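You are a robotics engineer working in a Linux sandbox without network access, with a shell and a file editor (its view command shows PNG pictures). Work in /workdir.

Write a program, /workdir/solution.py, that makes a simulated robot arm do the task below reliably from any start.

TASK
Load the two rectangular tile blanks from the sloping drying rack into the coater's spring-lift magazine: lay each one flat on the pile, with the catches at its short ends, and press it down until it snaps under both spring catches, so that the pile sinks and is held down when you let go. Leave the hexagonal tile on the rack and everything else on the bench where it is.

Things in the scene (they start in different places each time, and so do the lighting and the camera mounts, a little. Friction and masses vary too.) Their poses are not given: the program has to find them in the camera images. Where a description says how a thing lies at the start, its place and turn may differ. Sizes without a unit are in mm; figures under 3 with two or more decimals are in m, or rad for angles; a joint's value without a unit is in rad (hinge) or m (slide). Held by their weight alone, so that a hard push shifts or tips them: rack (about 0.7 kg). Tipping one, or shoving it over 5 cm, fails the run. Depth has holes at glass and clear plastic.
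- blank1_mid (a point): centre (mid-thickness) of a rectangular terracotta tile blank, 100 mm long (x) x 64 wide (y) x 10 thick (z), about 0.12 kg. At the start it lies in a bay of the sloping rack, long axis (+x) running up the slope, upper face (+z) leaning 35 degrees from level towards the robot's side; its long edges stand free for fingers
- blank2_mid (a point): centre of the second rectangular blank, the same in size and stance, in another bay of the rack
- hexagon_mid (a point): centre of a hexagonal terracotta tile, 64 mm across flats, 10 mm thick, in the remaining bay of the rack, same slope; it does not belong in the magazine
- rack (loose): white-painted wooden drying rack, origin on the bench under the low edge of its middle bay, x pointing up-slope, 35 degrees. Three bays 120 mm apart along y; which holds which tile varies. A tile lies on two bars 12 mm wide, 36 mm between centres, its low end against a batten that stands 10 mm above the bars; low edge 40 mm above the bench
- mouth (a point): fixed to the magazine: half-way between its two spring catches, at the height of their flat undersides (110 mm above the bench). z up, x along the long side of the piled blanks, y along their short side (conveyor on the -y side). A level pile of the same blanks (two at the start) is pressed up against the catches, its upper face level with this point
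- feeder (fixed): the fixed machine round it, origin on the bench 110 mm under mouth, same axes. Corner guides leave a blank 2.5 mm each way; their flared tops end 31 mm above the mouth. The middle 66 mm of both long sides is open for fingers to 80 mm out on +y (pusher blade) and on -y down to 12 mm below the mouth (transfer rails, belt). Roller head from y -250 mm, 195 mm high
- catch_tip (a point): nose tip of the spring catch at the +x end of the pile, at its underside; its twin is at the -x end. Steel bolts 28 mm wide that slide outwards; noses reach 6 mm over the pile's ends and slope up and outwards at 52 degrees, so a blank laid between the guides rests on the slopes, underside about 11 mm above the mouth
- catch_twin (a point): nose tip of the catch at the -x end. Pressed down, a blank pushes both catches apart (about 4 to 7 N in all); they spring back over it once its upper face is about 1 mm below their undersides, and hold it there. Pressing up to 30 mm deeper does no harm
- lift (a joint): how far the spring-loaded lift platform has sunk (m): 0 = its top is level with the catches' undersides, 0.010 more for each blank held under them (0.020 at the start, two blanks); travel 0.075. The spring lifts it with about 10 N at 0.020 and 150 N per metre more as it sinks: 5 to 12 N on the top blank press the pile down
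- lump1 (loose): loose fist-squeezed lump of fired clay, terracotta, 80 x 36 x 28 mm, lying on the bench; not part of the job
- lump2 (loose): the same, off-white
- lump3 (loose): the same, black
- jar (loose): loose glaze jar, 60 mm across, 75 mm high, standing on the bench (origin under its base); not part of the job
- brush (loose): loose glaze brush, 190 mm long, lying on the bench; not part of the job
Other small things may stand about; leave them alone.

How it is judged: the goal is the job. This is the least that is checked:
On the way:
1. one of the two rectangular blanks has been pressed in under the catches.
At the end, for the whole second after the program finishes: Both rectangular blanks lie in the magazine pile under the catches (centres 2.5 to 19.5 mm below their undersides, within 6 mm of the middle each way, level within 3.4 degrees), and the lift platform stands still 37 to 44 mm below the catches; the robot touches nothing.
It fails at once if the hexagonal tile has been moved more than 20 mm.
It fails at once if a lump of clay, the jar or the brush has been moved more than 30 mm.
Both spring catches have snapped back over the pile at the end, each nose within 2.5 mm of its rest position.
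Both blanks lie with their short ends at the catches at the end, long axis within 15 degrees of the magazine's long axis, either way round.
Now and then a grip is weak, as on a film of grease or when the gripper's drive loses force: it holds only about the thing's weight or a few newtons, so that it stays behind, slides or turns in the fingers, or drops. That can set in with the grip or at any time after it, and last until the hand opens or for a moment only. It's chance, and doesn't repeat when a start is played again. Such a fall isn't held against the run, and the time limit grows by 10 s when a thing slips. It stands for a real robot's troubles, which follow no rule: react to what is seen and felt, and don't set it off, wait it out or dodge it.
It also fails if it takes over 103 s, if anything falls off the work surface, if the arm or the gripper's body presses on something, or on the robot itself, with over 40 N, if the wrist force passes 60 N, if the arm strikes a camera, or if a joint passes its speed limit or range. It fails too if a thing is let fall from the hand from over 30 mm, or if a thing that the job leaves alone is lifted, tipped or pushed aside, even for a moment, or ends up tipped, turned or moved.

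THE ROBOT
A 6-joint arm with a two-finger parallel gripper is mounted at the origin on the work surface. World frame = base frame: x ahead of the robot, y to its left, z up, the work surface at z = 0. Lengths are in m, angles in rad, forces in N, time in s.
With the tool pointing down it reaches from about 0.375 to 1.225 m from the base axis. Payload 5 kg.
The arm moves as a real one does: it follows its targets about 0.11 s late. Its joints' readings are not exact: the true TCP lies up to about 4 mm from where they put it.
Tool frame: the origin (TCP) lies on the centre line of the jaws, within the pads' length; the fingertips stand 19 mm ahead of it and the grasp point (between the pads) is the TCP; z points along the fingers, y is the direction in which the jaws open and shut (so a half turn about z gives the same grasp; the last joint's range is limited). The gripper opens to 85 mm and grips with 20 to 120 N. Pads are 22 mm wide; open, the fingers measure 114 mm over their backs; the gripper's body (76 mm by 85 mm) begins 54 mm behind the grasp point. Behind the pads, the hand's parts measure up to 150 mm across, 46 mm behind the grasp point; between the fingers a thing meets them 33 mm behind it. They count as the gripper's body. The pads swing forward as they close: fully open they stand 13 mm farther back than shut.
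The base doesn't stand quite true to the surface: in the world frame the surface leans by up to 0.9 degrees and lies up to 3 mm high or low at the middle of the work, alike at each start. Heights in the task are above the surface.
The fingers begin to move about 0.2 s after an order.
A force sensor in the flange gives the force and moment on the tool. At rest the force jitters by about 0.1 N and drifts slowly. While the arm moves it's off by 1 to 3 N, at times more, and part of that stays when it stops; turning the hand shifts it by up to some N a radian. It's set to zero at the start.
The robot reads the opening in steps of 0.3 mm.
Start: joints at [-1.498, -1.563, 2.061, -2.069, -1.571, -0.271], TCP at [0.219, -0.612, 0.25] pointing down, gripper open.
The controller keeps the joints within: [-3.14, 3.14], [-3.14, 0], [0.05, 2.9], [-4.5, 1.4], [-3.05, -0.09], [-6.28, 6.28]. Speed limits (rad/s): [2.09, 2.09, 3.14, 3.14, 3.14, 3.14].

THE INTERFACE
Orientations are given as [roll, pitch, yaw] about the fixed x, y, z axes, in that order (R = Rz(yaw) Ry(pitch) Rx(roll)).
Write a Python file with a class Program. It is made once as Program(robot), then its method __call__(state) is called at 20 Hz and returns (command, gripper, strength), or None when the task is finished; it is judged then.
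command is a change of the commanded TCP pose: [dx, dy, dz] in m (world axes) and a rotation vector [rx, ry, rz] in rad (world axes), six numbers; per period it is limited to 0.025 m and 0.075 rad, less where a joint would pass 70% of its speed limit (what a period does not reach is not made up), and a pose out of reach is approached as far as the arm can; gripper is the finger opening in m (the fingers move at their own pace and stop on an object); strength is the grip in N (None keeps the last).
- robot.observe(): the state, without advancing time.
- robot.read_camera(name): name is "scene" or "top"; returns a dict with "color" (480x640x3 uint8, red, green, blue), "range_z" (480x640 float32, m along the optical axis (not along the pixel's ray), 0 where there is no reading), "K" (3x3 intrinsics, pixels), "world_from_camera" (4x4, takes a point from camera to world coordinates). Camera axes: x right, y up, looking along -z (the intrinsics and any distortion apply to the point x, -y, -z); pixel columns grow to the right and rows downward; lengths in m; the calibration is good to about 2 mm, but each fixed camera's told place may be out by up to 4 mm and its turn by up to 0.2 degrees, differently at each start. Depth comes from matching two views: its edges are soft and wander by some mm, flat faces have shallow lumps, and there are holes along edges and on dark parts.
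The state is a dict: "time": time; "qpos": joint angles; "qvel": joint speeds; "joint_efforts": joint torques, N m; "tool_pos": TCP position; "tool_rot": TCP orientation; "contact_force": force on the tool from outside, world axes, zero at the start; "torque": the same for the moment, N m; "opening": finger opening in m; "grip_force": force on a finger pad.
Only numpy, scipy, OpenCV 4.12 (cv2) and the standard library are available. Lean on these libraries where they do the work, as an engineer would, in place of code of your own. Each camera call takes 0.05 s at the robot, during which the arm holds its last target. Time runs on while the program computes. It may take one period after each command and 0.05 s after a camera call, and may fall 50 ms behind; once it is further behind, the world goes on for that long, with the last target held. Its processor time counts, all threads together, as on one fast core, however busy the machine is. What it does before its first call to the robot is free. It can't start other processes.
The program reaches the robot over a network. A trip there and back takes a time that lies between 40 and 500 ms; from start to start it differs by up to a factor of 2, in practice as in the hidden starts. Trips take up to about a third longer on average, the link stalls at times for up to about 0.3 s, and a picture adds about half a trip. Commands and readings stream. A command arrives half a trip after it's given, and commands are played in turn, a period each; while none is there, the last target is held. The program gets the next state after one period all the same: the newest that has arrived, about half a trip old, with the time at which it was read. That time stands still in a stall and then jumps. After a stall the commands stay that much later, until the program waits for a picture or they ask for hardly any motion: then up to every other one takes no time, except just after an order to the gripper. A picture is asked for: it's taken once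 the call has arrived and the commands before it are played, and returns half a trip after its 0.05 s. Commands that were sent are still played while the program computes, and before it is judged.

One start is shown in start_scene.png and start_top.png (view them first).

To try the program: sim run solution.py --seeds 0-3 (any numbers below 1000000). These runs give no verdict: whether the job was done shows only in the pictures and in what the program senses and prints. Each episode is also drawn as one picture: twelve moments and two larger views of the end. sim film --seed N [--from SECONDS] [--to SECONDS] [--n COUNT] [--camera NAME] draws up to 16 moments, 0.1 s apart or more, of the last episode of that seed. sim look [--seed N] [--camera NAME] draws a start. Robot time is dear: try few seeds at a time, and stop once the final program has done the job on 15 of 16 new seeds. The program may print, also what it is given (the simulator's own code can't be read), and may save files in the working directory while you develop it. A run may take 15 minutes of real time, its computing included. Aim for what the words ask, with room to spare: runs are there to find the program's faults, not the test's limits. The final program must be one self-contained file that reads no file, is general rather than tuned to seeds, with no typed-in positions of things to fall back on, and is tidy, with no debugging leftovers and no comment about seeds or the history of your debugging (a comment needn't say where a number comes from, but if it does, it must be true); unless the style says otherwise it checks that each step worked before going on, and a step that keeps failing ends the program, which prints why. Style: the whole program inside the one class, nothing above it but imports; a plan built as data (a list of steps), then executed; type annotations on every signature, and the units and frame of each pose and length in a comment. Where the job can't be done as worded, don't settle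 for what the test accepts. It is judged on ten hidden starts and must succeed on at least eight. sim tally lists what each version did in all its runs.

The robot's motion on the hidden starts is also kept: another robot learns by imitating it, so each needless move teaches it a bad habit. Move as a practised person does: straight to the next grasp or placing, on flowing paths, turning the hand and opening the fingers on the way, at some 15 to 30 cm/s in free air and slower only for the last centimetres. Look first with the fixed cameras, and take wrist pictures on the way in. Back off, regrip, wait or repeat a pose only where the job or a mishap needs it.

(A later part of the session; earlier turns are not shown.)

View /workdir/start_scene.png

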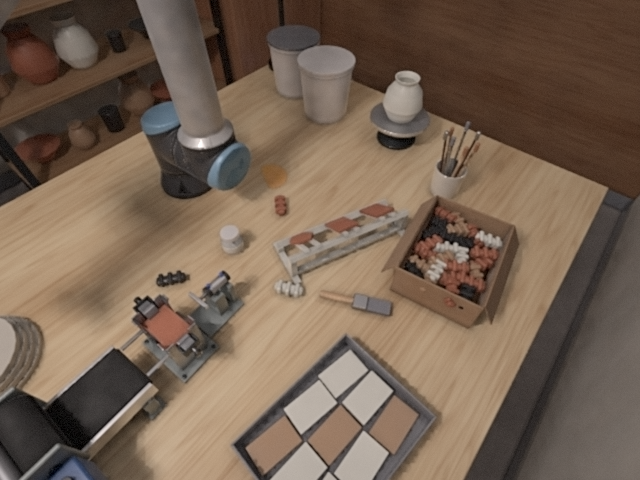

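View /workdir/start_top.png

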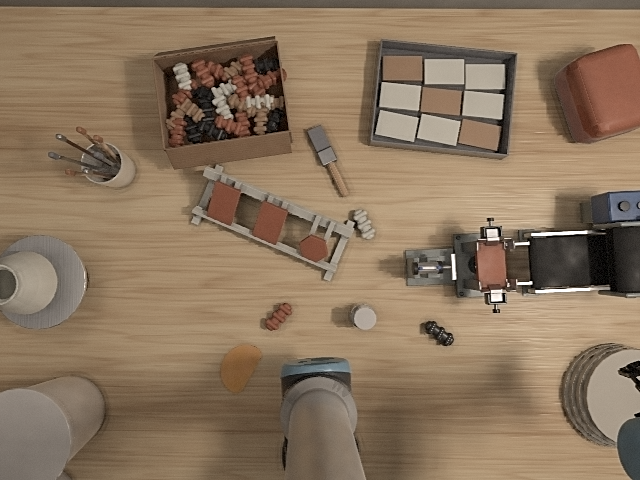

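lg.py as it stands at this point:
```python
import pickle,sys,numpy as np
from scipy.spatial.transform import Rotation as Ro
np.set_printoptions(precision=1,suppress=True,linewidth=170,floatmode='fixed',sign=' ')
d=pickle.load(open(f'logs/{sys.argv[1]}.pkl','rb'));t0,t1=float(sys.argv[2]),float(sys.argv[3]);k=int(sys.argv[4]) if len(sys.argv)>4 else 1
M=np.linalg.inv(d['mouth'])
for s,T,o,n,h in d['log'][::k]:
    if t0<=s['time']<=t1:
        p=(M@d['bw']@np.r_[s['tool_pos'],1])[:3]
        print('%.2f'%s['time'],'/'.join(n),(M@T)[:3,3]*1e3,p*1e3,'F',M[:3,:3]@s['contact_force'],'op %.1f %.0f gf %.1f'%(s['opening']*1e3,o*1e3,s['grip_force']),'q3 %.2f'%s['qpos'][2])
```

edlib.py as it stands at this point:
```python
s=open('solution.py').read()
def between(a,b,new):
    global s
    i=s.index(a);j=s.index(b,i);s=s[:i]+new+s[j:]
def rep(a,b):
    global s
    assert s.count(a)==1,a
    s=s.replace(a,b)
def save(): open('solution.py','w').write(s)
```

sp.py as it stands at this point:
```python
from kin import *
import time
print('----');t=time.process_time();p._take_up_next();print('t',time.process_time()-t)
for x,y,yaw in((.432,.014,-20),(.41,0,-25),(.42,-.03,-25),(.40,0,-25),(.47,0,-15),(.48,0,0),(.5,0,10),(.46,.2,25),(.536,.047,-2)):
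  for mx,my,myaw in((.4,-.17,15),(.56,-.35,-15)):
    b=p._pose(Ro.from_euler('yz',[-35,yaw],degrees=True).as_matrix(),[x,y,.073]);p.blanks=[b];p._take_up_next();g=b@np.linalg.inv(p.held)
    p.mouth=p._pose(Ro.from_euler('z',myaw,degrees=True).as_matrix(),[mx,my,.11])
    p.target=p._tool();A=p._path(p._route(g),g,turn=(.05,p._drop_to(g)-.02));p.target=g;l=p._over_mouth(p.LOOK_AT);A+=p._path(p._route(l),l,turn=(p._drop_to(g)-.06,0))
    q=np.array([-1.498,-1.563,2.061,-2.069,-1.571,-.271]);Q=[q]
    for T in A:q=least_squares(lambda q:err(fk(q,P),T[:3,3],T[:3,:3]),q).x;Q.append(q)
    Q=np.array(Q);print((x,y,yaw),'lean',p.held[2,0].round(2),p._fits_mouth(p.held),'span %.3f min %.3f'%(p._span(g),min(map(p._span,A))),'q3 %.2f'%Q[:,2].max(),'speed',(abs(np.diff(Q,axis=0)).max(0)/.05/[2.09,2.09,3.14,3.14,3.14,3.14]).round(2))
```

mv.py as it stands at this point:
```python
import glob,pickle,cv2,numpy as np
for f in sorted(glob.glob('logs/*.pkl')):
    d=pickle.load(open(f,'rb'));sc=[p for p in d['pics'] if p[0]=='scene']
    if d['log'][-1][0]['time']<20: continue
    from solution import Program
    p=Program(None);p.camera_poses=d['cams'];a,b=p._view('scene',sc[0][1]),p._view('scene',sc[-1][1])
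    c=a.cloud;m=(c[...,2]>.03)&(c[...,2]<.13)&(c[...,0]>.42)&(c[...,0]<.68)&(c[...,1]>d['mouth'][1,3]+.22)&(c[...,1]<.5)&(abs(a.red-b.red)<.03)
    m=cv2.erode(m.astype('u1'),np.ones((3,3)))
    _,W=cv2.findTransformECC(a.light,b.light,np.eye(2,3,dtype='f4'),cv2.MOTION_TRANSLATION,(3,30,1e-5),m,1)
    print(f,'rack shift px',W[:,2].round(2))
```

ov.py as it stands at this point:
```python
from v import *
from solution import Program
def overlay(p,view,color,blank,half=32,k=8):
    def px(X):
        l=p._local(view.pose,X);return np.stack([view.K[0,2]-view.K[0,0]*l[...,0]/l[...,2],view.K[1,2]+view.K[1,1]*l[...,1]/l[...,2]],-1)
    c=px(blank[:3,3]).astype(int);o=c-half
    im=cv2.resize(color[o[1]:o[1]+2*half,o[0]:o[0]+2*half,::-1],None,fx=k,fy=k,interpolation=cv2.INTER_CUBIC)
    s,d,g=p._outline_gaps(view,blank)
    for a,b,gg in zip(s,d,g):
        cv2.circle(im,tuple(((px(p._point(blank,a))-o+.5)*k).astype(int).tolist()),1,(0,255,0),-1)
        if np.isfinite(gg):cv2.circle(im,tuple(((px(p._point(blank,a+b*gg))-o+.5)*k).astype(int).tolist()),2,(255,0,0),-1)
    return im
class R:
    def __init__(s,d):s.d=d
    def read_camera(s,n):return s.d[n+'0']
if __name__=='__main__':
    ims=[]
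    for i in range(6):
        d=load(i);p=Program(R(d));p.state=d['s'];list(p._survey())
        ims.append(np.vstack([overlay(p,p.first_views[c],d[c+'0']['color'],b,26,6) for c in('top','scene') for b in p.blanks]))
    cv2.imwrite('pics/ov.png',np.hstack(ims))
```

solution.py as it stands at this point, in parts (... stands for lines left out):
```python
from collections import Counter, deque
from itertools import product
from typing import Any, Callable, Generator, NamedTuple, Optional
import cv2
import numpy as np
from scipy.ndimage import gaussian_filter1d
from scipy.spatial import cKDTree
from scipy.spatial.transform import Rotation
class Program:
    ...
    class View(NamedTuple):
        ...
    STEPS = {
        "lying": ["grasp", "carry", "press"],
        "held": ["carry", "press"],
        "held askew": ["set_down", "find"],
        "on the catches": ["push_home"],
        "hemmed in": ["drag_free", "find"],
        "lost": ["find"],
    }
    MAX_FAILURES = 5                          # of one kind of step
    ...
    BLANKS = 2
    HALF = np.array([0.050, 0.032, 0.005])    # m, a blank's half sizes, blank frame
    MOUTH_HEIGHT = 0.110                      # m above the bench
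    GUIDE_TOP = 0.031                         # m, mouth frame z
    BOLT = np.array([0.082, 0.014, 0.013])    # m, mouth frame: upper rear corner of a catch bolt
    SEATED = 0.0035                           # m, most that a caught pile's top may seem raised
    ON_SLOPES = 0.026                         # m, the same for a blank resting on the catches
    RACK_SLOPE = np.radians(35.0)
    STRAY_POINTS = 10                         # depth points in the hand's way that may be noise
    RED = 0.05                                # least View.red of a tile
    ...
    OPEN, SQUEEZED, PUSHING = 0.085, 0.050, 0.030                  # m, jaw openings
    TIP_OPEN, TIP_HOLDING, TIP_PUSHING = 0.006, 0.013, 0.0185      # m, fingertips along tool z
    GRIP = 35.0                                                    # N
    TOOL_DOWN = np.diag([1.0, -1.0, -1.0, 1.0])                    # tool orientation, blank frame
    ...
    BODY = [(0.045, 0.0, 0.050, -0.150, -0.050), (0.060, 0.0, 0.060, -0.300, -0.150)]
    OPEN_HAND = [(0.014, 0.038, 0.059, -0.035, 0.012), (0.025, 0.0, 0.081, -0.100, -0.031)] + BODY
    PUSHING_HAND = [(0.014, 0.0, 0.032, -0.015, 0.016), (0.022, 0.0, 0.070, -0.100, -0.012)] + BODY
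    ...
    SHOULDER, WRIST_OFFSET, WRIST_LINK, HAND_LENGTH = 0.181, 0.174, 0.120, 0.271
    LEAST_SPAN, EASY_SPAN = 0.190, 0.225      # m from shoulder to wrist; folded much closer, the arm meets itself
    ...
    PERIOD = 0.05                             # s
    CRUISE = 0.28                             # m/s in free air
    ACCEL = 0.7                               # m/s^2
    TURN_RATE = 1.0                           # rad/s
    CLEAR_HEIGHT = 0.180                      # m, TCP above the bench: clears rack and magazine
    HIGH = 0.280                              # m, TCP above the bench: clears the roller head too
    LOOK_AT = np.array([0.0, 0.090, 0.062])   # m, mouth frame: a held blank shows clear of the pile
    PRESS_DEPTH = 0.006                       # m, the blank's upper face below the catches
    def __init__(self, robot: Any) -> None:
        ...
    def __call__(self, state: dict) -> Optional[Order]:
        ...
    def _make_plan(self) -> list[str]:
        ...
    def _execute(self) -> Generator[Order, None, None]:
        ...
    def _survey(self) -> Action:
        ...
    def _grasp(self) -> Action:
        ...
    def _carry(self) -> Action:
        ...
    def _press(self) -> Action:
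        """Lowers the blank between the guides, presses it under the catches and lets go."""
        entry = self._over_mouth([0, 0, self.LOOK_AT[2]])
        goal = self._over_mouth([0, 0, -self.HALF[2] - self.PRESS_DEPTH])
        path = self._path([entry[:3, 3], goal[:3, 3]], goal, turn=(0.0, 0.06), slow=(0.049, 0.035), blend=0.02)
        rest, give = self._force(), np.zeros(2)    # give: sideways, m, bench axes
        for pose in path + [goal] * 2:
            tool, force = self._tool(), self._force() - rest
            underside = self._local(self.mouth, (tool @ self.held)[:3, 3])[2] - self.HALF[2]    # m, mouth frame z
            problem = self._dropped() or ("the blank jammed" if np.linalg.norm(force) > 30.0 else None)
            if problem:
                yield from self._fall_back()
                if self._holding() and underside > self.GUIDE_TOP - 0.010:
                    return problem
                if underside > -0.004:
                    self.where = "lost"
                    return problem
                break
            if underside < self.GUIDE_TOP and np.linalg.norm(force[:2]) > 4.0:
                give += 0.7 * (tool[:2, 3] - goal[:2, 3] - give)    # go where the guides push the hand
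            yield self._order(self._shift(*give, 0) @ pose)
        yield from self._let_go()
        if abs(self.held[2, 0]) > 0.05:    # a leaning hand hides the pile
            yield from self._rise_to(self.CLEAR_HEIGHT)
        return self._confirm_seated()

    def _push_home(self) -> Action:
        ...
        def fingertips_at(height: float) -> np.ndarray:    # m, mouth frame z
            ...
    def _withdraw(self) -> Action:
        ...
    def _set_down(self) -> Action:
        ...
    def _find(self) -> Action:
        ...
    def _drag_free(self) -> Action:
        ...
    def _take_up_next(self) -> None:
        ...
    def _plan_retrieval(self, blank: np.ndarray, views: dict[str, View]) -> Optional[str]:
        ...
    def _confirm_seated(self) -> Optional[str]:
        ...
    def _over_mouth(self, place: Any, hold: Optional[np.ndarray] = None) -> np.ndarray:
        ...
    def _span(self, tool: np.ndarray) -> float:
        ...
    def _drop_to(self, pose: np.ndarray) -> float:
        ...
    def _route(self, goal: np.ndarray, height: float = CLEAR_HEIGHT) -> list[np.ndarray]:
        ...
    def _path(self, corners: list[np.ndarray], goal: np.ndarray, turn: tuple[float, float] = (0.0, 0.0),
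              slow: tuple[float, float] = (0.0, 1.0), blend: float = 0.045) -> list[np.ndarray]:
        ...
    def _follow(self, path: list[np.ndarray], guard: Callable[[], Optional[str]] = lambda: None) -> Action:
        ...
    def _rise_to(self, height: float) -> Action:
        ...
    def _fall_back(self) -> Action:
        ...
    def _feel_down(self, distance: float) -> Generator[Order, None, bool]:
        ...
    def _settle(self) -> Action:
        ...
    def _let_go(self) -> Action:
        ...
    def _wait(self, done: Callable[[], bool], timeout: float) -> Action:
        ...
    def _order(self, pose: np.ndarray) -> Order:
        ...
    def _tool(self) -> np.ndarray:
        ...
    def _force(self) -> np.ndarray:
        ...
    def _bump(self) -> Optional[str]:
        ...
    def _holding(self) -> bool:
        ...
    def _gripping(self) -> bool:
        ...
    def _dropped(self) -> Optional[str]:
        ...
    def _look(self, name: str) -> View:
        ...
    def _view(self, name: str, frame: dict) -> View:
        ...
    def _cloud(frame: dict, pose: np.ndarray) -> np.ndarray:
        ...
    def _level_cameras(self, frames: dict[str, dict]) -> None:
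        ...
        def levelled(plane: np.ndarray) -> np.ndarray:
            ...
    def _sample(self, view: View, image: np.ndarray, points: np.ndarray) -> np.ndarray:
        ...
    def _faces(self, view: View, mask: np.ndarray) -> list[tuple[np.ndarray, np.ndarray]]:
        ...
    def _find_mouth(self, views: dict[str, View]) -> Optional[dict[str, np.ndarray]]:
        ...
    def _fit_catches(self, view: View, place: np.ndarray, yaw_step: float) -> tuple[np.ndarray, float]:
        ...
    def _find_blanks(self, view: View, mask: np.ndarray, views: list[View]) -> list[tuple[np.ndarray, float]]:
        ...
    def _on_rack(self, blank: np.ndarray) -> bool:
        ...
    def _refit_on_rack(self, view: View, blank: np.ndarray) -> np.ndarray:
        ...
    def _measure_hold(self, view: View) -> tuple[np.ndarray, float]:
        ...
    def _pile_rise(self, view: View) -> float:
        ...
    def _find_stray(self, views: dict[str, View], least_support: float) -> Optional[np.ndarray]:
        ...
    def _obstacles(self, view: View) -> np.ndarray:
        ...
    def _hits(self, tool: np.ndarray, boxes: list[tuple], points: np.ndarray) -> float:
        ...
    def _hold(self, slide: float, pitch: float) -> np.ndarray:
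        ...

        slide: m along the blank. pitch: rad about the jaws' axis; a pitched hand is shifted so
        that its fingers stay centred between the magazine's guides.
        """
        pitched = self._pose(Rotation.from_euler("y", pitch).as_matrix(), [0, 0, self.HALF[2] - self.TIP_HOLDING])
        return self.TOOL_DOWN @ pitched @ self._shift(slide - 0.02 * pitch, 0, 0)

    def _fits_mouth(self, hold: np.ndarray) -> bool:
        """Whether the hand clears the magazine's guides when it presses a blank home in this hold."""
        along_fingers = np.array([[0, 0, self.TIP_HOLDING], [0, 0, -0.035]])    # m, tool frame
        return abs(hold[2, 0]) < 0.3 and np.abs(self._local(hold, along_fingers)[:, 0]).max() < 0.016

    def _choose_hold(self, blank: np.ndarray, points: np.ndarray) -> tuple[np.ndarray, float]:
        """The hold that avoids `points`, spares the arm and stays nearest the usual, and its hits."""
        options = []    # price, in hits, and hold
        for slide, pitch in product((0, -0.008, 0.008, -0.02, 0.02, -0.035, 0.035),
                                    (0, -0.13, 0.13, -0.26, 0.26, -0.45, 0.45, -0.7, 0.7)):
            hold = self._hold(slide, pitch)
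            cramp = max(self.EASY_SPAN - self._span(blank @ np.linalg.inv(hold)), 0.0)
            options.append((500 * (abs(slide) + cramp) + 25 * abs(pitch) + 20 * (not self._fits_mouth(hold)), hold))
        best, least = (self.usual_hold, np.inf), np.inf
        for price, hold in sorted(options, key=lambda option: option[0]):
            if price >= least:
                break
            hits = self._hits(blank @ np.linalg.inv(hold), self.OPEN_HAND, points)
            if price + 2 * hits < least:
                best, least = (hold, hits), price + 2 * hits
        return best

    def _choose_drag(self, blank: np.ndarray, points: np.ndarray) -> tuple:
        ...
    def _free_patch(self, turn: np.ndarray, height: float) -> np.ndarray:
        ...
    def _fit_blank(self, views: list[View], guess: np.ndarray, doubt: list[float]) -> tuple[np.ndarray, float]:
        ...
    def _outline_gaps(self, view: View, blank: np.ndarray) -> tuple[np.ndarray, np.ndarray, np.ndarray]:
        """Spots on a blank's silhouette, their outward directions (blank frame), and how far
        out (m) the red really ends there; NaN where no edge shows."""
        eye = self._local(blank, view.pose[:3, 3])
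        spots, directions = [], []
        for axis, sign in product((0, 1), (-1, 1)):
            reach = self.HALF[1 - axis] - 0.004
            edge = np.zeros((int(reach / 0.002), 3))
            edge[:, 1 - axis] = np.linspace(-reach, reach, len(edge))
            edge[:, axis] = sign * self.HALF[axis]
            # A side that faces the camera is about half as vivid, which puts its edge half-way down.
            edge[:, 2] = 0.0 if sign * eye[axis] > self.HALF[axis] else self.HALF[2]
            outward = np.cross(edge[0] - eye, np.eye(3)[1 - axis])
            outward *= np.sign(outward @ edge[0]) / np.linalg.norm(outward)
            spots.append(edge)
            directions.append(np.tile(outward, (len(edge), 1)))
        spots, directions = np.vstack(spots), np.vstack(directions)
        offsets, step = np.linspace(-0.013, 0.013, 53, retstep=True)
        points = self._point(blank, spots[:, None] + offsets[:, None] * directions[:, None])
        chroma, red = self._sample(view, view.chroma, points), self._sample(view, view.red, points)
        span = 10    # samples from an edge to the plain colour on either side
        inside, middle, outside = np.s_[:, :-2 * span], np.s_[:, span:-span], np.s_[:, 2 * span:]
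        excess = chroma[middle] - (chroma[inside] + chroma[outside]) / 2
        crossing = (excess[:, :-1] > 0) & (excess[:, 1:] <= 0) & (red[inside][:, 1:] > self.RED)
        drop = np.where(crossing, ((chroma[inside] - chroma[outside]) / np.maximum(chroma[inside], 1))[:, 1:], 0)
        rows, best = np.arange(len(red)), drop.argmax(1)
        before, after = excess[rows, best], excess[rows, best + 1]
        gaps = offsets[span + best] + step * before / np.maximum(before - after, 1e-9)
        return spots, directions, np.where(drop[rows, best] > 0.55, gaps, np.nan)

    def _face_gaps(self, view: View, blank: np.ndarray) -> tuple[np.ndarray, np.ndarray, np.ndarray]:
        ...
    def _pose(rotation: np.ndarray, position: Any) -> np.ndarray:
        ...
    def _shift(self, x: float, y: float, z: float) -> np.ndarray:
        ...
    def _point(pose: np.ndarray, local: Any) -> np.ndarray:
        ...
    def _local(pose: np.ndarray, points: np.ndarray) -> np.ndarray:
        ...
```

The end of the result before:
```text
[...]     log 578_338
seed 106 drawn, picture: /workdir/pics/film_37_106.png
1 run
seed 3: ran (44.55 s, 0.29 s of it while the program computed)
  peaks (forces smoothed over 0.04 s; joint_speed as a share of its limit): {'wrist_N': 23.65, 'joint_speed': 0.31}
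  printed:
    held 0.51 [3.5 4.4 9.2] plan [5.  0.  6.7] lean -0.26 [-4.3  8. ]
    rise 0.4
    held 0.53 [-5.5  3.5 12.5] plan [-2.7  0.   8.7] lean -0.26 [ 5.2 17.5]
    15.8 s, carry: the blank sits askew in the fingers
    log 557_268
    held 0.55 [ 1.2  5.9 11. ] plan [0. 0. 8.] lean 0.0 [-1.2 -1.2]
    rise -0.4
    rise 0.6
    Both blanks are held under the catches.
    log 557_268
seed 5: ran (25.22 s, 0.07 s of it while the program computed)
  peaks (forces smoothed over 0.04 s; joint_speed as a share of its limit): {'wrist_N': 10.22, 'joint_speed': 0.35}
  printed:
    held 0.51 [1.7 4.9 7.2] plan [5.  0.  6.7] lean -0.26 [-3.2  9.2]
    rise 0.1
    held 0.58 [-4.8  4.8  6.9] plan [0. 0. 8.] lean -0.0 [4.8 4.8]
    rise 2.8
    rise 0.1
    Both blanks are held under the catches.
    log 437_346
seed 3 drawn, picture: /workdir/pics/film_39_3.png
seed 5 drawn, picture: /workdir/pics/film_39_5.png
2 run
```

```bash
cd /workdir; python3 lg.py 578_338 7.5 10.2 3 | cut -c1-120; cat > ed.py <<'E'
from edlib import *
rep('''        if abs(self.held[2, 0]) > 0.05:    # a leaning hand hides the pile
            yield from self._rise_to(self.CLEAR_HEIGHT)
''','''        upright = abs(self.held[2, 0]) < 0.05
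        if upright and self._confirm_seated() is None:
            return None
        yield from self._rise_to(self.CLEAR_HEIGHT)    # the hand may be hiding the pile
''')
rep("def _fits_mouth(self, hold: np.ndarray) -> bool:","def _fits_mouth(self, hold: np.ndarray, spare: float = 0.0) -> bool:")
rep("clears the magazine's guides when it presses a blank home in this hold.","clears the guides, with `spare` (m) in hand, when it presses a blank home in this hold.")
rep(".max() < 0.016",".max() < 0.017 - spare")
rep('''            options.append((500 * (abs(slide) + cramp) + 25 * abs(pitch) + 20 * (not self._fits_mouth(hold)), hold))
''','''            regrasp = not self._fits_mouth(hold, 0.007)
            options.append((500 * (abs(slide) + cramp) + 25 * abs(pitch) + 20 * regrasp, hold))
''')
rep("with `spare` (m) in hand, when it presses a blank home in this hold","with `spare` (m) left over, when it presses a blank home in this hold")
save()
E
python3 ed.py; python3 sp.py | sed -n '/----/,$p' | awk 'NR%2==1'; awk 'length>120' solution.py; sim run solution.py --seeds 200-207
```

```text
7.61 _press [  5.6  58.1  70.5] [  4.8  89.4  69.6] F [-3.6 -1.9  0.1] op 62.8 50 gf 38.6 q3 1.99
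7.76 _press [  6.4  25.9  71.0] [  5.0  81.7  69.8] F [-2.5 -1.3 -0.3] op 62.8 50 gf 38.6 q3 1.98
7.91 _press [  6.8   7.7  62.7] [  5.5  62.2  70.3] F [-4.7 -1.6  0.9] op 62.8 50 gf 38.6 q3 1.97
8.06 _press [  6.9   4.8  48.2] [  6.4  32.3  70.7] F [-3.0 -3.6  0.7] op 62.8 50 gf 38.6 q3 1.96
8.17 _press [  6.9   4.8  42.2] [  6.9  15.4  67.5] F [-3.0 -3.4  1.6] op 62.8 50 gf 38.6 q3 1.95
8.36 _press [  6.9   4.8  36.9] [  6.8   5.4  50.8] F [-2.3 -3.4 -1.2] op 62.8 50 gf 38.6 q3 1.96
8.51 _press [  6.9   4.8  31.7] [  6.8   4.9  43.2] F [-2.5 -3.6 -0.5] op 62.8 50 gf 38.6 q3 1.96
8.66 _press [  6.9   4.8  26.4] [  6.8   4.9  37.8] F [-2.9 -3.5 -0.1] op 62.8 50 gf 38.6 q3 1.97
8.80 _press [  6.9   4.8  21.2] [  6.8   4.9  32.9] F [-2.8 -3.8  0.3] op 62.8 50 gf 38.6 q3 1.97
8.96 _press [  6.9   4.8  15.9] [  6.8   4.9  27.3] F [-3.7 -2.7 -0.3] op 62.8 50 gf 38.6 q3 1.98
9.11 _press [  6.9   4.8  10.7] [  7.2   4.7  22.6] F [-2.8 -3.3  8.8] op 62.8 50 gf 39.4 q3 1.98
9.26 _press [ 6.9  4.8  5.4] [  7.3   4.6  17.5] F [-3.0 -3.3  9.8] op 62.8 50 gf 39.5 q3 1.98
9.39 _press [ 6.9  4.8  0.6] [  7.3   4.6  12.8] F [-2.5 -3.3  8.4] op 62.8 50 gf 42.9 q3 1.99
9.56 _press [ 6.9  4.8 -1.2] [ 7.3  4.6  7.0] F [-2.7 -3.0 10.0] op 62.8 50 gf 43.3 q3 1.99
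9.71 _press/_let_go/_wait [ 6.9  4.8 -1.2] [ 7.3  4.6  2.1] F [-2.0 -3.2  8.1] op 62.8 85 gf 43.7 q3 2.00
9.86 _press/_let_go/_wait [ 6.9  4.8 -1.2] [ 7.3  4.6 -0.4] F [-2.5 -3.3  8.7] op 62.8 85 gf 43.8 q3 2.00
10.01 _press/_let_go/_wait [ 6.9  4.8 -1.2] [ 7.3  4.6 -0.7] F [-2.7 -3.2  9.1] op 62.8 85 gf 43.8 q3 2.00
10.16 _press/_rise_to/_follow [ 6.9  4.8  0.3] [ 7.2  4.6 -0.8] F [-2.1 -2.9  1.7] op 72.1 85 gf 0.0 q3 2.00
----
(0.432, 0.014, -20) lean -0.26 True span 0.212 min 0.212 q3 2.79 speed [0.44 0.37 0.17 0.52 0.13 0.29]
(0.41, 0, -25) lean -0.26 True span 0.193 min 0.193 q3 2.82 speed [0.47 0.38 0.16 0.47 0.12 0.28]
(0.42, -0.03, -25) lean -0.26 True span 0.200 min 0.200 q3 2.81 speed [0.43 0.38 0.16 0.45 0.12 0.24]
(0.4, 0, -25) lean -0.43 False span 0.237 min 0.237 q3 2.74 speed [0.41 0.29 0.17 0.38 0.14 0.23]
(0.47, 0, -15) lean -0.26 True span 0.245 min 0.245 q3 2.73 speed [0.39 0.34 0.18 0.55 0.14 0.27]
(0.48, 0, 0) lean -0.26 True span 0.251 min 0.251 q3 2.72 speed [0.37 0.34 0.18 0.51 0.18 0.17]
(0.5, 0, 10) lean -0.13 True span 0.236 min 0.236 q3 2.75 speed [0.36 0.38 0.16 0.5  0.21 0.19]
(0.46, 0.2, 25) lean -0.13 True span 0.235 min 0.235 q3 2.75 speed [0.44 0.39 0.12 0.39 0.15 0.2 ]
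(0.536, 0.047, -2) lean 0.0 True span 0.244 min 0.244 q3 2.73 speed [0.38 0.47 0.12 0.53 0.14 0.31]
seed 200: ran (22.34 s)
  peaks (forces smoothed over 0.04 s; joint_speed as a share of its limit): {'wrist_N': 8.23, 'joint_speed': 0.36}
  printed:
    Both blanks are held under the catches.
seed 201: ran (24.64 s, 0.08 s of it while the program computed)
  peaks (forces smoothed over 0.04 s; joint_speed as a share of its limit): {'wrist_N': 8.41, 'joint_speed': 0.38}
  printed:
    Both blanks are held under the catches.
seed 202: ran (23.13 s)
  peaks (forces smoothed over 0.04 s; joint_speed as a share of its limit): {'wrist_N': 9.18, 'joint_speed': 0.4}
  printed:
    Both blanks are held under the catches.
seed 203: ran (25.13 s, 0.07 s of it while the program computed)
  peaks (forces smoothed over 0.04 s; joint_speed as a share of its limit): {'wrist_N': 9.33, 'joint_speed': 0.45}
  printed:
    Both blanks are held under the catches.
seed 204: ran (23.79 s, 0.05 s of it while the program computed)
  peaks (forces smoothed over 0.04 s; joint_speed as a share of its limit): {'wrist_N': 9.61, 'joint_speed': 0.41}
  printed:
    Both blanks are held under the catches.
seed 205: ran (23.61 s)
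  peaks (forces smoothed over 0.04 s; joint_speed as a share of its limit): {'wrist_N': 25.35, 'joint_speed': 0.42}
  printed:
    Both blanks are held under the catches.
seed 206: ran (22.9 s, 0.12 s of it while the program computed)
  peaks (forces smoothed over 0.04 s; joint_speed as a share of its limit): {'wrist_N': 12.08, 'joint_speed': 0.42}
  printed:
    Both blanks are held under the catches.
seed 207: ran (23.71 s)
  peaks (forces smoothed over 0.04 s; joint_speed as a share of its limit): {'wrist_N': 20.17, 'joint_speed': 0.35}
  printed:
    Both blanks are held under the catches.
seed 200 drawn, picture: /workdir/pics/film_47_200.png
seed 201 drawn, picture: /workdir/pics/film_47_201.png
seed 202 drawn, picture: /workdir/pics/film_47_202.png
seed 203 drawn, picture: /workdir/pics/film_47_203.png
seed 204 drawn, picture: /workdir/pics/film_47_204.png
seed 205 drawn, picture: /workdir/pics/film_47_205.png
seed 206 drawn, picture: /workdir/pics/film_47_206.png
seed 207 drawn, picture: /workdir/pics/film_47_207.png
8 run
```

```bash
cd /workdir; mkdir -p old; mv logs/* old/; cat solution.py devtail.py > dev.py; sim run dev.py --seeds 205,207; python3 - <<'E'
import pickle,numpy as np,glob
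np.set_printoptions(precision=1,suppress=True)
for f in glob.glob('logs/*'):
  d=pickle.load(open(f,'rb'));L=d['log'];M=np.linalg.inv(d['mouth'])
  F=np.array([l[0]['contact_force'] for l in L])@M[:3,:3].T;D=np.linalg.norm(F[8:]-F[:-8],axis=1)
  for i in np.flatnonzero(D>12):s=L[i+8][0];print(f,round(s['time'],2),L[i+8][3],F[i+8]-F[i],(M@d['bw']@np.r_[s['tool_pos'],1])[:3]*1e3,round(s['opening']*1e3,1))
E
cat > mv.py <<'E'
import glob,pickle,cv2,numpy as np
from solution import Program
for f in sorted(glob.glob('logs/*.pkl')+glob.glob('old/*.pkl')):
    d=pickle.load(open(f,'rb'));sc=[p for p in d['pics'] if p[0]=='scene']
    if d['log'][-1][0]['time']<20: continue
    p=Program(None);p.camera_poses=d['cams'];a,b=p._view('scene',sc[0][1]),p._view('scene',sc[-1][1])
    c=b.cloud;m=(c[...,2]>.045)&(c[...,2]<.1)&(c[...,0]>.42)&(c[...,0]<.64)&(c[...,1]>-.06)&(c[...,1]<.5)&(b.red>.06)
    n,Lb,st,cen=cv2.connectedComponentsWithStats(m.astype('u1'));k=1+st[1:,4].argmax();w=cv2.dilate((Lb==k).astype('u1'),np.ones((5,5)))>0
    v,u=np.nonzero(w);o=[np.average(np.c_[u,v],0,np.clip(x.red[w]-.03,0,.04)) for x in(a,b)]
    print(f,'hexagon shift px',(o[1]-o[0]).round(2))
E
python3 mv.py
python3 - <<'E'
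import cv2,numpy as np
im=[cv2.imread(f'pics/film_47_{s}.png')[675:,600:][150:400,100:450] for s in range(200,208)]
cv2.imwrite('pics/ends.png',cv2.resize(np.vstack([np.hstack(im[:4]),np.hstack(im[4:])]),None,fx=1.4,fy=1.4,interpolation=cv2.INTER_CUBIC))
E
```

View /workdir/pics/ends.png

```text
seed 205: ran (23.56 s, 0.05 s of it while the program computed)
  peaks (forces smoothed over 0.04 s; joint_speed as a share of its limit): {'wrist_N': 24.91, 'joint_speed': 0.42}
  printed:
    held 0.61 [-1.1  3.1  9.7] plan [0. 0. 8.] lean -0.0 [1.1 1.1]
    rise 0.5
    held 0.65 [-2.5  3.   9.7] plan [0. 0. 8.] lean 0.0 [2.5 2.5]
    rise -0.2
    rise 0.6
    Both blanks are held under the catches.
    log 415_230
seed 207: ran (28.32 s)
  peaks (forces smoothed over 0.04 s; joint_speed as a share of its limit): {'wrist_N': 20.9, 'joint_speed': 0.35}
  printed:
    held 0.65 [ 2.1  4.4 10.6] plan [0. 0. 8.] lean -0.0 [-2.1 -2.1]
    rise 10.8
    rise 11.9
    12.0 s, press: the pile's top stands 12 mm above the catches
    rise 0.3
    held 0.66 [ 2.2  4.6 10.6] plan [0. 0. 8.] lean -0.0 [-2.2 -2.1]
    rise 0.4
    rise 0.4
    Both blanks are held under the catches.
    log 474_308
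seed 205 drawn, picture: /workdir/pics/film_49_205.png
seed 207 drawn, picture: /workdir/pics/film_49_207.png
2 run
logs/415_230.pkl 9.11 ['_press'] [10.   0.4  9.6] [ 1.9  2.5 32.7] 62.6
logs/415_230.pkl 9.16 ['_press'] [10.   0.7  8.6] [ 2.   2.5 31. ] 62.6
logs/415_230.pkl 9.21 ['_press'] [10.1  0.   8.6] [ 2.   2.5 29.3] 62.6
logs/415_230.pkl 9.25 ['_press'] [9.  0.7 8.5] [ 2.   2.5 27.8] 62.6
logs/415_230.pkl 9.28 ['_press'] [8.  0.9 9. ] [ 2.   2.5 26.9] 62.6
logs/415_230.pkl 9.41 ['_press'] [ 1.2  2.4 13.5] [ 2.6  2.  22.5] 62.6
logs/415_230.pkl 9.46 ['_press'] [ 1.9  3.8 11.7] [ 3.   1.7 21.1] 62.6
logs/415_230.pkl 9.49 ['_press'] [ 1.9  3.4 12.5] [ 3.2  1.5 20. ] 62.6
logs/415_230.pkl 9.64 ['_press'] [13.   0.1  3. ] [ 3.6  1.3 14.9] 62.6
logs/415_230.pkl 9.96 ['_press', '_let_go', '_wait'] [-8.2 -1.9 -8.9] [4.3 0.6 3.3] 62.6
logs/415_230.pkl 10.01 ['_press', '_let_go', '_wait'] [-10.   -2.1  -7.8] [4.3 0.6 1.9] 62.6
logs/415_230.pkl 10.06 ['_press', '_let_go', '_wait'] [-18.4   0.4  -1.3] [4.3 0.6 0.7] 62.6
logs/415_230.pkl 10.11 ['_press', '_let_go', '_wait'] [-13.8  -0.8  -3.9] [ 4.4  0.5 -0. ] 62.6
logs/415_230.pkl 19.34 ['_press'] [10.2  1.6  8.8] [ 3.2  2.6 32. ] 62.6
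logs/415_230.pkl 19.38 ['_press'] [12.3 -0.6  9. ] [ 3.3  2.5 31. ] 62.6
logs/415_230.pkl 19.44 ['_press'] [10.6 -0.7  7.9] [ 3.4  2.3 28.8] 62.6
logs/415_230.pkl 19.48 ['_press'] [10.6 -0.7  8.1] [ 3.5  2.3 27.7] 62.6
logs/415_230.pkl 19.52 ['_press'] [10.2  0.2  8.5] [ 3.5  2.3 26.2] 62.6
logs/415_230.pkl 19.69 ['_press'] [ 3.6  2.4 15.6] [ 4.3  1.7 20.4] 62.6
logs/415_230.pkl 20.08 ['_press'] [ -9.8  -1.5 -12. ] [5.  1.  6.2] 62.6
logs/415_230.pkl 20.14 ['_press'] [-15.4   3.7   4.7] [5. 1. 4.] 62.6
logs/474_308.pkl 5.98 ['_carry', '_follow'] [  4.2   0.6 -11.9] [ 74.7 423.3   0.3] 62.8
logs/474_308.pkl 9.97 ['_press'] [ 6.7  1.8 13.9] [-1.1  3.7 12.9] 63.1
logs/474_308.pkl 10.03 ['_press'] [12.8 -2.1  4.5] [-0.9  3.5 11.1] 63.1
logs/474_308.pkl 10.05 ['_press'] [ 8.9 -0.4  9.3] [-0.8  3.5 10.5] 63.1
logs/474_308.pkl 10.1 ['_press'] [ 9.2  0.5 11.2] [-0.9  3.5  8.7] 63.1
logs/474_308.pkl 10.18 ['_press'] [8.6 0.7 9.6] [-0.8  3.5  6.1] 63.1
logs/474_308.pkl 10.22 ['_press', '_let_go', '_wait'] [8.7 1.  8.9] [-0.8  3.5  4.5] 63.1
logs/474_308.pkl 10.43 ['_press', '_let_go', '_wait'] [-12.4   3.3   3.3] [-0.4  3.2  0.5] 63.1
logs/474_308.pkl 10.95 ['_press', '_rise_to', '_follow'] [ -8.8  -1.3 -11.9] [-0.8  3.5 -0.4] 84.9
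logs/474_308.pkl 11.02 ['_press', '_rise_to', '_follow'] [ -5.7  -2.5 -11.2] [-0.8  3.5 -0.4] 84.9
logs/474_308.pkl 23.97 ['_press'] [10.3 -0.4  9.2] [-1.5  4.2 35.4] 62.8
logs/474_308.pkl 24.04 ['_press'] [11.8  1.3 10.9] [-1.1  3.9 33.2] 62.8
logs/474_308.pkl 24.08 ['_press'] [11.9  2.2  9.8] [-1.   3.9 31.9] 62.8
logs/474_308.pkl 24.14 ['_press'] [10.9  1.2  9.9] [-1.   3.9 29.8] 62.8
logs/474_308.pkl 24.19 ['_press'] [10.5  0.7  8.9] [-0.9  3.9 28.1] 62.8
logs/474_308.pkl 24.23 ['_press'] [11.4  1.2 16.1] [-0.7  3.8 26.7] 62.8
logs/474_308.pkl 24.32 ['_press'] [ 4.8  3.6 16.4] [-0.2  3.4 24. ] 62.8
logs/474_308.pkl 24.62 ['_press'] [-12.5   2.2  -2.2] [ 0.2  3.1 12.7] 62.8
logs/474_308.pkl 24.73 ['_press'] [-13.2  -0.6 -12.3] [0.3 3.  8.6] 62.8
logs/474_308.pkl 24.78 ['_press'] [-15.6   4.7   8.4] [0.3 3.  6.8] 62.8
logs/415_230.pkl hexagon shift px [0.17 0.12]
logs/474_308.pkl hexagon shift px [0.17 0.14]
old/437_346.pkl hexagon shift px [0.13 0.04]
old/518_298.pkl hexagon shift px [0.22 0.07]
old/527_173.pkl hexagon shift px [0.09 0.12]
old/537_276.pkl hexagon shift px [0.1  0.16]
old/548_353.pkl hexagon shift px [0.03 0.29]
old/554_329.pkl hexagon shift px [0.06 0.15]
old/557_268.pkl hexagon shift px [0.16 0.08]
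old/578_338.pkl hexagon shift px [0.04 0.08]
```

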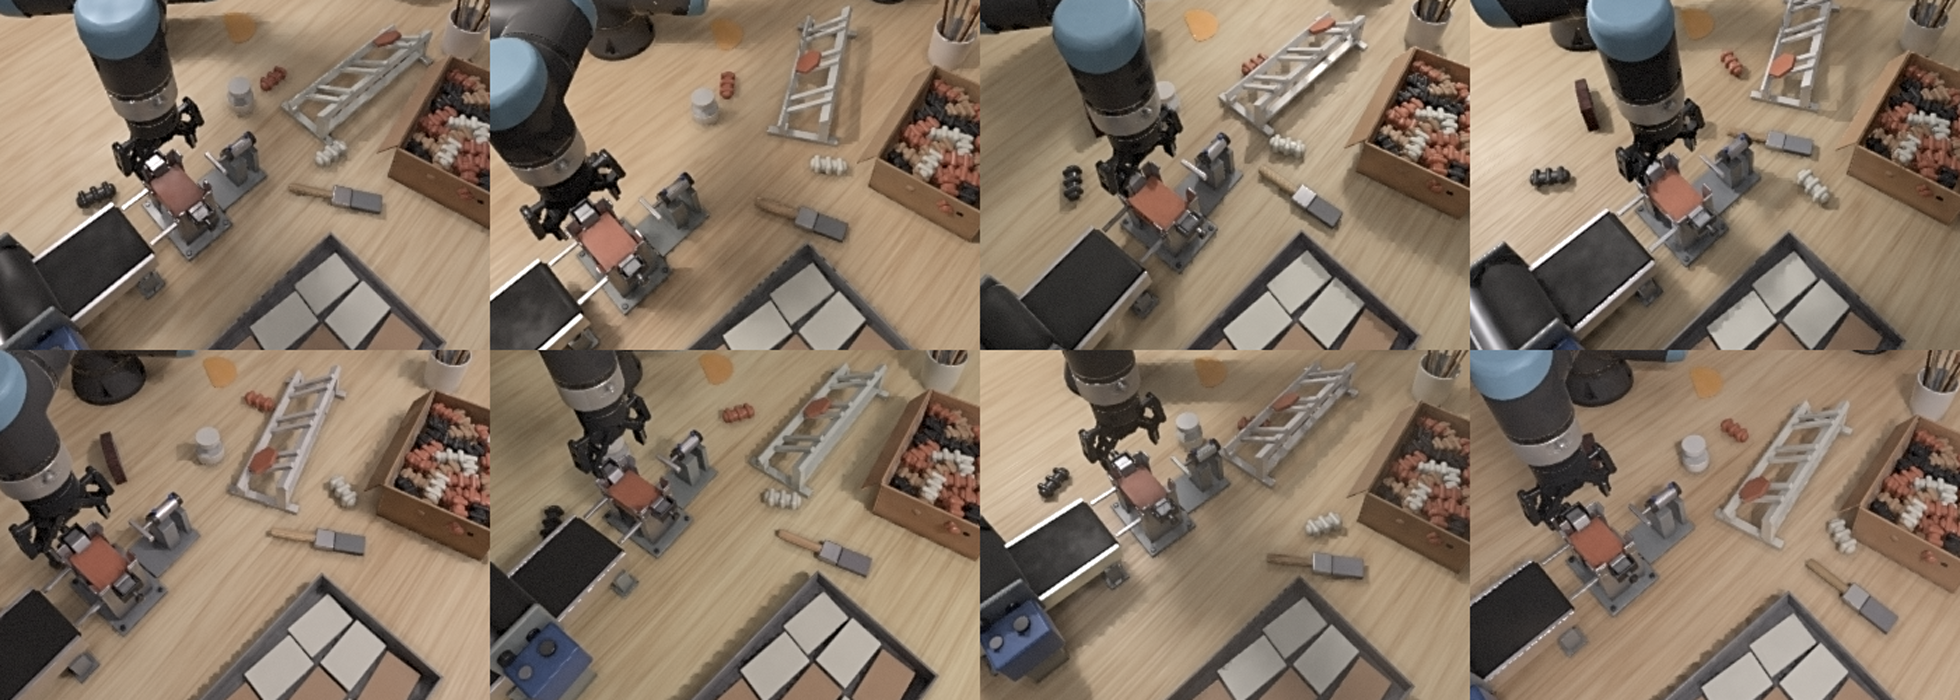

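```bash
cd /workdir; cat > hz.py <<'E'
import sys,glob
from ov import *
np.set_printoptions(precision=1,suppress=True,linewidth=170)
ims=[]
for f in ['logs/415_230.pkl','logs/474_308.pkl','old/578_338.pkl','old/518_298.pkl','old/548_353.pkl','old/537_276.pkl']:
    d=pickle.load(open(f,'rb'));p=Program(None);p.opening=.05;p.camera_poses=d['cams'];p.bench_from_world=d['bw'];p.mouth=d['mouth']
    col=[]
    for n,fr,s,h in d['pics'][2:]:
        p.state=s
        if p._holding() and p._tool()[2,3]>.16:
            v=p._view(n,fr);p.held=h;hh,su=p._measure_hold(v);b=p._tool()@hh;im=overlay(p,v,fr['color'],b,22,7)
            y=np.linspace(-.018,.018,9);xs=np.arange(.03,.075,.003)
            X=p._point(b,np.stack(np.broadcast_arrays(xs[:,None],y,.005),-1));print(f,hh[:3,3]*1e3);print('  c',p._sample(v,v.chroma,X).mean(1));print('  L',np.exp(p._sample(v,v.light,X)).mean(1).round())
    v=p._view('scene',d['pics'][1][1]);ims.append(np.vstack([im,overlay(p,v,d['pics'][1][1]['color'],p.mouth@p._shift(0,0,-.005),44,3.5)]))
cv2.imwrite('pics/hv.png',np.hstack(ims))
E
python3 hz.py; python3 lg.py 415_230 8.8 10.4 | cut -c1-110
```

View /workdir/pics/hv.png

```text
logs/415_230.pkl [-1.1  3.1  9.7]
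  c [33.7 33.8 33.8 33.8 33.4 31.7 28.  22.2 15.6  9.5  5.1  2.1  0.6 -0.3 -1. ]
  L [294. 296. 299. 301. 305. 322. 345. 362. 352. 295. 245. 223. 213. 218. 231.]
logs/415_230.pkl [-2.5  3.   9.7]
  c [33.3 33.4 33.4 33.4 33.  31.2 27.9 22.6 16.4 10.6  6.   3.1  1.  -0.1 -1. ]
  L [295. 297. 297. 297. 303. 321. 347. 373. 376. 325. 262. 227. 213. 213. 224.]
logs/474_308.pkl [ 2.1  4.4 10.6]
  c [36.9 37.  37.  37.2 36.6 34.9 31.1 25.2 18.1 11.9  7.5  4.9  3.7  3.2  3. ]
  L [331. 332. 332. 333. 335. 346. 345. 314. 266. 241. 255. 279. 307. 320. 313.]
logs/474_308.pkl [ 2.2  4.6 10.6]
  c [37.3 37.4 37.4 37.4 36.9 35.1 31.2 25.1 18.2 11.8  7.4  4.8  3.7  3.3  3.2]
  L [333. 333. 333. 334. 338. 347. 342. 310. 266. 242. 255. 281. 306. 318. 312.]
old/578_338.pkl [-4.2  4.8 11.2]
  c [24.9 24.7 24.6 24.6 24.2 23.1 20.3 15.6 10.2  5.5  2.5  1.3  0.6  0.3  0.1]
  L [212. 211. 209. 207. 208. 204. 216. 248. 294. 307. 298. 282. 248. 219. 216.]
old/578_338.pkl [-2.8  5.3  9.6]
  c [27.9 29.5 30.7 31.7 32.  30.8 27.2 20.9 13.4  7.1  3.2  1.4  0.8  0.5  0.4]
  L [243. 268. 295. 315. 330. 340. 325. 277. 280. 300. 300. 290. 259. 224. 212.]
old/518_298.pkl [ 0.1  1.9 10.7]
  c [35.1 35.3 35.3 35.2 34.9 33.4 29.8 23.8 16.3  9.6  5.4  3.3  2.6  2.4  2.5]
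  L [350. 352. 351. 352. 353. 362. 366. 342. 296. 284. 303. 321. 329. 317. 304.]
old/518_298.pkl [-1.5  1.3 11.2]
  c [34.8 34.9 34.9 35.1 34.8 33.4 29.6 23.6 16.2  9.6  5.3  3.2  2.6  2.4  2.3]
  L [346. 347. 349. 349. 351. 361. 370. 349. 299. 276. 294. 315. 327. 322. 310.]
old/548_353.pkl [-3.1  2.2  9.3]
  c [35.4 35.4 35.6 35.4 34.8 33.  29.2 23.1 15.7  9.1  5.3  3.3  2.6  2.3  2.2]
  L [390. 390. 391. 392. 394. 396. 369. 280. 257. 310. 326. 321. 320. 326. 331.]
old/548_353.pkl [-5.7  2.1  8. ]
  c [35.9 35.9 36.  36.  35.5 33.7 29.5 23.2 15.9  9.4  5.4  3.3  2.5  2.3  2.1]
  L [379. 379. 378. 380. 381. 380. 353. 274. 263. 312. 322. 316. 314. 316. 322.]
old/537_276.pkl [-2.4  0.6  8.7]
  c [33.2 33.7 33.9 34.  33.6 31.5 27.5 21.2 13.7  6.9  2.4  0.  -1.1 -1.7 -2.1]
  L [316. 322. 327. 330. 333. 333. 304. 247. 243. 266. 273. 279. 295. 306. 298.]
old/537_276.pkl [-7.6  0.5 11.6]
  c [30.7 31.8 32.6 32.8 32.1 30.3 26.6 20.7 13.4  7.2  3.1  0.6 -0.6 -1.3 -1.6]
  L [307. 315. 322. 326. 330. 330. 296. 231. 233. 262. 270. 274. 280. 291. 302.]
8.81 _press [  1.1   3.1  30.0] [  1.0   3.2  42.4] F [-0.6  2.2 -0.5] op 62.6 50 gf 38.4 q3 2.44
8.83 _press [  1.1   3.1  28.3] [  1.1   3.2  41.5] F [-0.8  2.1 -0.3] op 62.6 50 gf 38.4 q3 2.44
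8.88 _press [  1.1   3.1  26.5] [  1.1   3.1  39.7] F [ 0.1  2.0 -0.5] op 62.6 50 gf 38.4 q3 2.44
8.92 _press [  1.1   3.1  24.8] [  1.1   3.1  38.6] F [ 1.9  2.2  2.0] op 62.6 50 gf 38.6 q3 2.45
9.02 _press [  1.4   2.9  23.0] [  1.6   2.8  35.5] F [ 8.8  3.2  5.5] op 62.6 50 gf 39.0 q3 2.45
9.05 _press [  1.6   2.7  21.3] [  1.7   2.7  34.5] F [ 9.4  2.1  7.0] op 62.6 50 gf 39.1 q3 2.45
9.11 _press [  1.8   2.6  19.5] [  1.9   2.5  32.7] F [ 10.4   2.7   8.0] op 62.6 50 gf 39.3 q3 2.45
9.16 _press [  1.9   2.5  17.8] [  2.0   2.5  31.0] F [ 9.8  3.0  8.5] op 62.6 50 gf 39.5 q3 2.45
9.21 _press [  1.9   2.5  16.0] [  2.0   2.5  29.3] F [ 9.5  2.2  8.1] op 62.6 50 gf 39.7 q3 2.46
9.25 _press [  1.9   2.5  14.3] [  2.0   2.5  27.8] F [ 8.2  2.7  8.2] op 62.6 50 gf 39.8 q3 2.46
9.28 _press [  2.0   2.5  12.5] [  2.0   2.5  26.9] F [ 8.1  2.9  8.4] op 62.6 50 gf 39.9 q3 2.46
9.32 _press [  2.1   2.5  10.8] [  2.1   2.4  25.1] F [ 7.7  2.8  7.0] op 62.6 50 gf 40.0 q3 2.46
9.41 _press [ 2.5  2.1  9.0] [  2.6   2.0  22.5] F [  9.9   5.6  19.0] op 62.6 50 gf 41.3 q3 2.46
9.46 _press [ 2.8  1.8  7.3] [  3.0   1.7  21.1] F [ 11.4   5.8  18.7] op 62.6 50 gf 41.3 q3 2.46
9.49 _press [ 3.1  1.6  5.5] [  3.2   1.5  20.0] F [ 12.3   6.1  20.6] op 62.6 50 gf 41.7 q3 2.46
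9.54 _press [ 3.3  1.4  3.8] [  3.4   1.3  18.4] F [ 13.7   4.8  19.1] op 62.6 50 gf 41.9 q3 2.46
9.61 _press [ 3.5  1.3  2.1] [  3.6   1.2  16.2] F [ 14.6   4.9  17.6] op 62.6 50 gf 42.5 q3 2.47
9.64 _press [ 3.6  1.3  0.6] [  3.6   1.3  14.9] F [ 21.3   2.8  11.2] op 62.6 50 gf 42.1 q3 2.47
9.68 _press [ 3.7  1.3 -0.4] [  3.7   1.3  13.4] F [ 15.5   4.9  13.6] op 62.6 50 gf 42.4 q3 2.47
9.76 _press [ 3.8  1.1 -1.1] [  3.9   1.1  10.6] F [ 11.4   3.7  13.4] op 62.6 50 gf 42.4 q3 2.47
9.81 _press [ 3.9  1.0 -1.3] [ 4.0  0.9  8.7] F [  8.5   2.5  12.6] op 62.6 50 gf 42.3 q3 2.47
9.84 _press [ 4.0  0.9 -1.3] [ 4.1  0.8  7.5] F [  7.1   3.4  13.3] op 62.6 50 gf 42.3 q3 2.47
9.89 _press [ 4.1  0.8 -1.3] [ 4.1  0.7  5.6] F [  5.1   3.8  13.4] op 62.6 50 gf 42.3 q3 2.48
9.96 _press/_let_go/_wait [ 4.1  0.8 -1.3] [ 4.3  0.6  3.3] F [  5.5   2.9  10.2] op 62.6 85 gf 42.1 q3 2.48
10.01 _press/_let_go/_wait [ 4.1  0.8 -1.3] [ 4.3  0.6  1.9] F [ 4.5  2.8  9.8] op 62.6 85 gf 42.1 q3 2.48
10.06 _press/_let_go/_wait [ 4.1  0.8 -1.3] [ 4.3  0.6  0.7] F [ 2.9  3.3  9.8] op 62.6 85 gf 42.0 q3 2.48
10.11 _press/_let_go/_wait [ 4.1  0.8 -1.3] [ 4.4  0.5 -0.0] F [ 1.7  4.1  9.7] op 62.6 85 gf 42.1 q3 2.48
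10.17 _press/_let_go/_wait [ 4.1  0.8 -1.3] [ 4.5  0.5 -0.5] F [ 1.4  5.2  9.8] op 62.6 85 gf 42.0 q3 2.48
10.21 _press/_let_go/_wait [ 4.1  0.8 -1.3] [ 4.5  0.5 -0.7] F [  0.9   5.1  10.1] op 62.6 85 gf 42.0 q3 2.48
10.26 _press/_let_go/_wait [ 4.1  0.8 -1.3] [ 4.5  0.5 -0.8] F [ 0.7  5.3  9.8] op 62.6 85 gf 42.0 q3 2.48
10.32 _press/_let_go/_wait [ 4.1  0.8 -1.3] [ 4.5  0.5 -0.8] F [  0.4   5.6  10.1] op 62.6 85 gf 42.0 q3 2.48
10.37 _press/_let_go/_wait [ 4.1  0.8 -1.3] [ 4.5  0.5 -0.8] F [ 0.3  3.9  8.8] op 63.1 85 gf 26.3 q3 2.48
```

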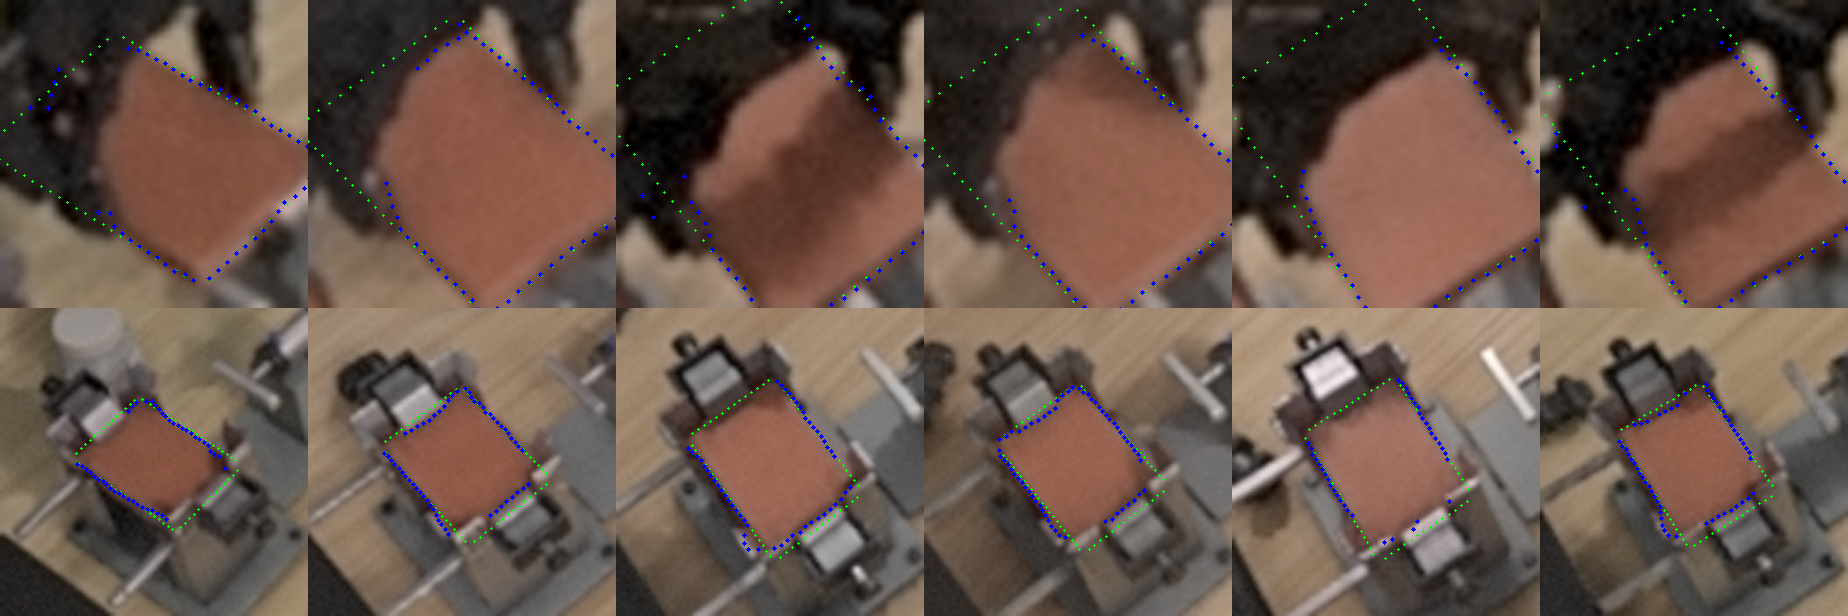

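```bash
cd /workdir; cat > ed.py <<'E'
from edlib import *
between("            # A side that faces the camera","            outward = np.cross",'''            # A side that faces the camera shows as half to fully as vivid as the top, as the light
            # falls, so its edge is seen about three quarters of the way down.
            edge[:, 2] = -0.5 * self.HALF[2] if sign * eye[axis] > self.HALF[axis] else self.HALF[2]
''')
between("            if underside < self.GUIDE_TOP and","            yield self._order(self._shift(*give",'''            sideways = np.linalg.norm(force[:2])
            if underside < self.GUIDE_TOP and sideways > 4.0:    # go where the guides push the hand
                push = force[:2] / sideways
                give += push * max((tool[:2, 3] - goal[:2, 3] - give) @ push, 0.0)
''')
save()
E
python3 ed.py; cat solution.py devtail.py > dev.py; sim run dev.py --seeds 205,3
```

```text
seed 205: ran (23.61 s)
  peaks (forces smoothed over 0.04 s; joint_speed as a share of its limit): {'wrist_N': 24.57, 'joint_speed': 0.42}
  printed:
    held 0.61 [-0.7  2.8  9.5] plan [0. 0. 8.] lean -0.0 [0.7 0.7]
    rise 1.2
    held 0.58 [-3.3  2.8  9.6] plan [0. 0. 8.] lean -0.0 [3.3 3.3]
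    rise 1.8
    rise 0.7
    Both blanks are held under the catches.
    log 415_230
seed 3: ran (20.89 s, 0.05 s of it while the program computed)
  peaks (forces smoothed over 0.04 s; joint_speed as a share of its limit): {'wrist_N': 8.46, 'joint_speed': 0.38}
  printed:
    held 0.5 [-3.2  4.  10.4] plan [0. 0. 8.] lean 0.0 [3.2 3.2]
    rise -0.4
    held 0.47 [-4.1  4.  11.3] plan [0. 0. 8.] lean 0.0 [4.1 4.1]
    rise -0.5
    rise 0.1
    Both blanks are held under the catches.
    log 557_268
seed 3 drawn, picture: /workdir/pics/film_51_3.png
seed 205 drawn, picture: /workdir/pics/film_51_205.png
2 run
```

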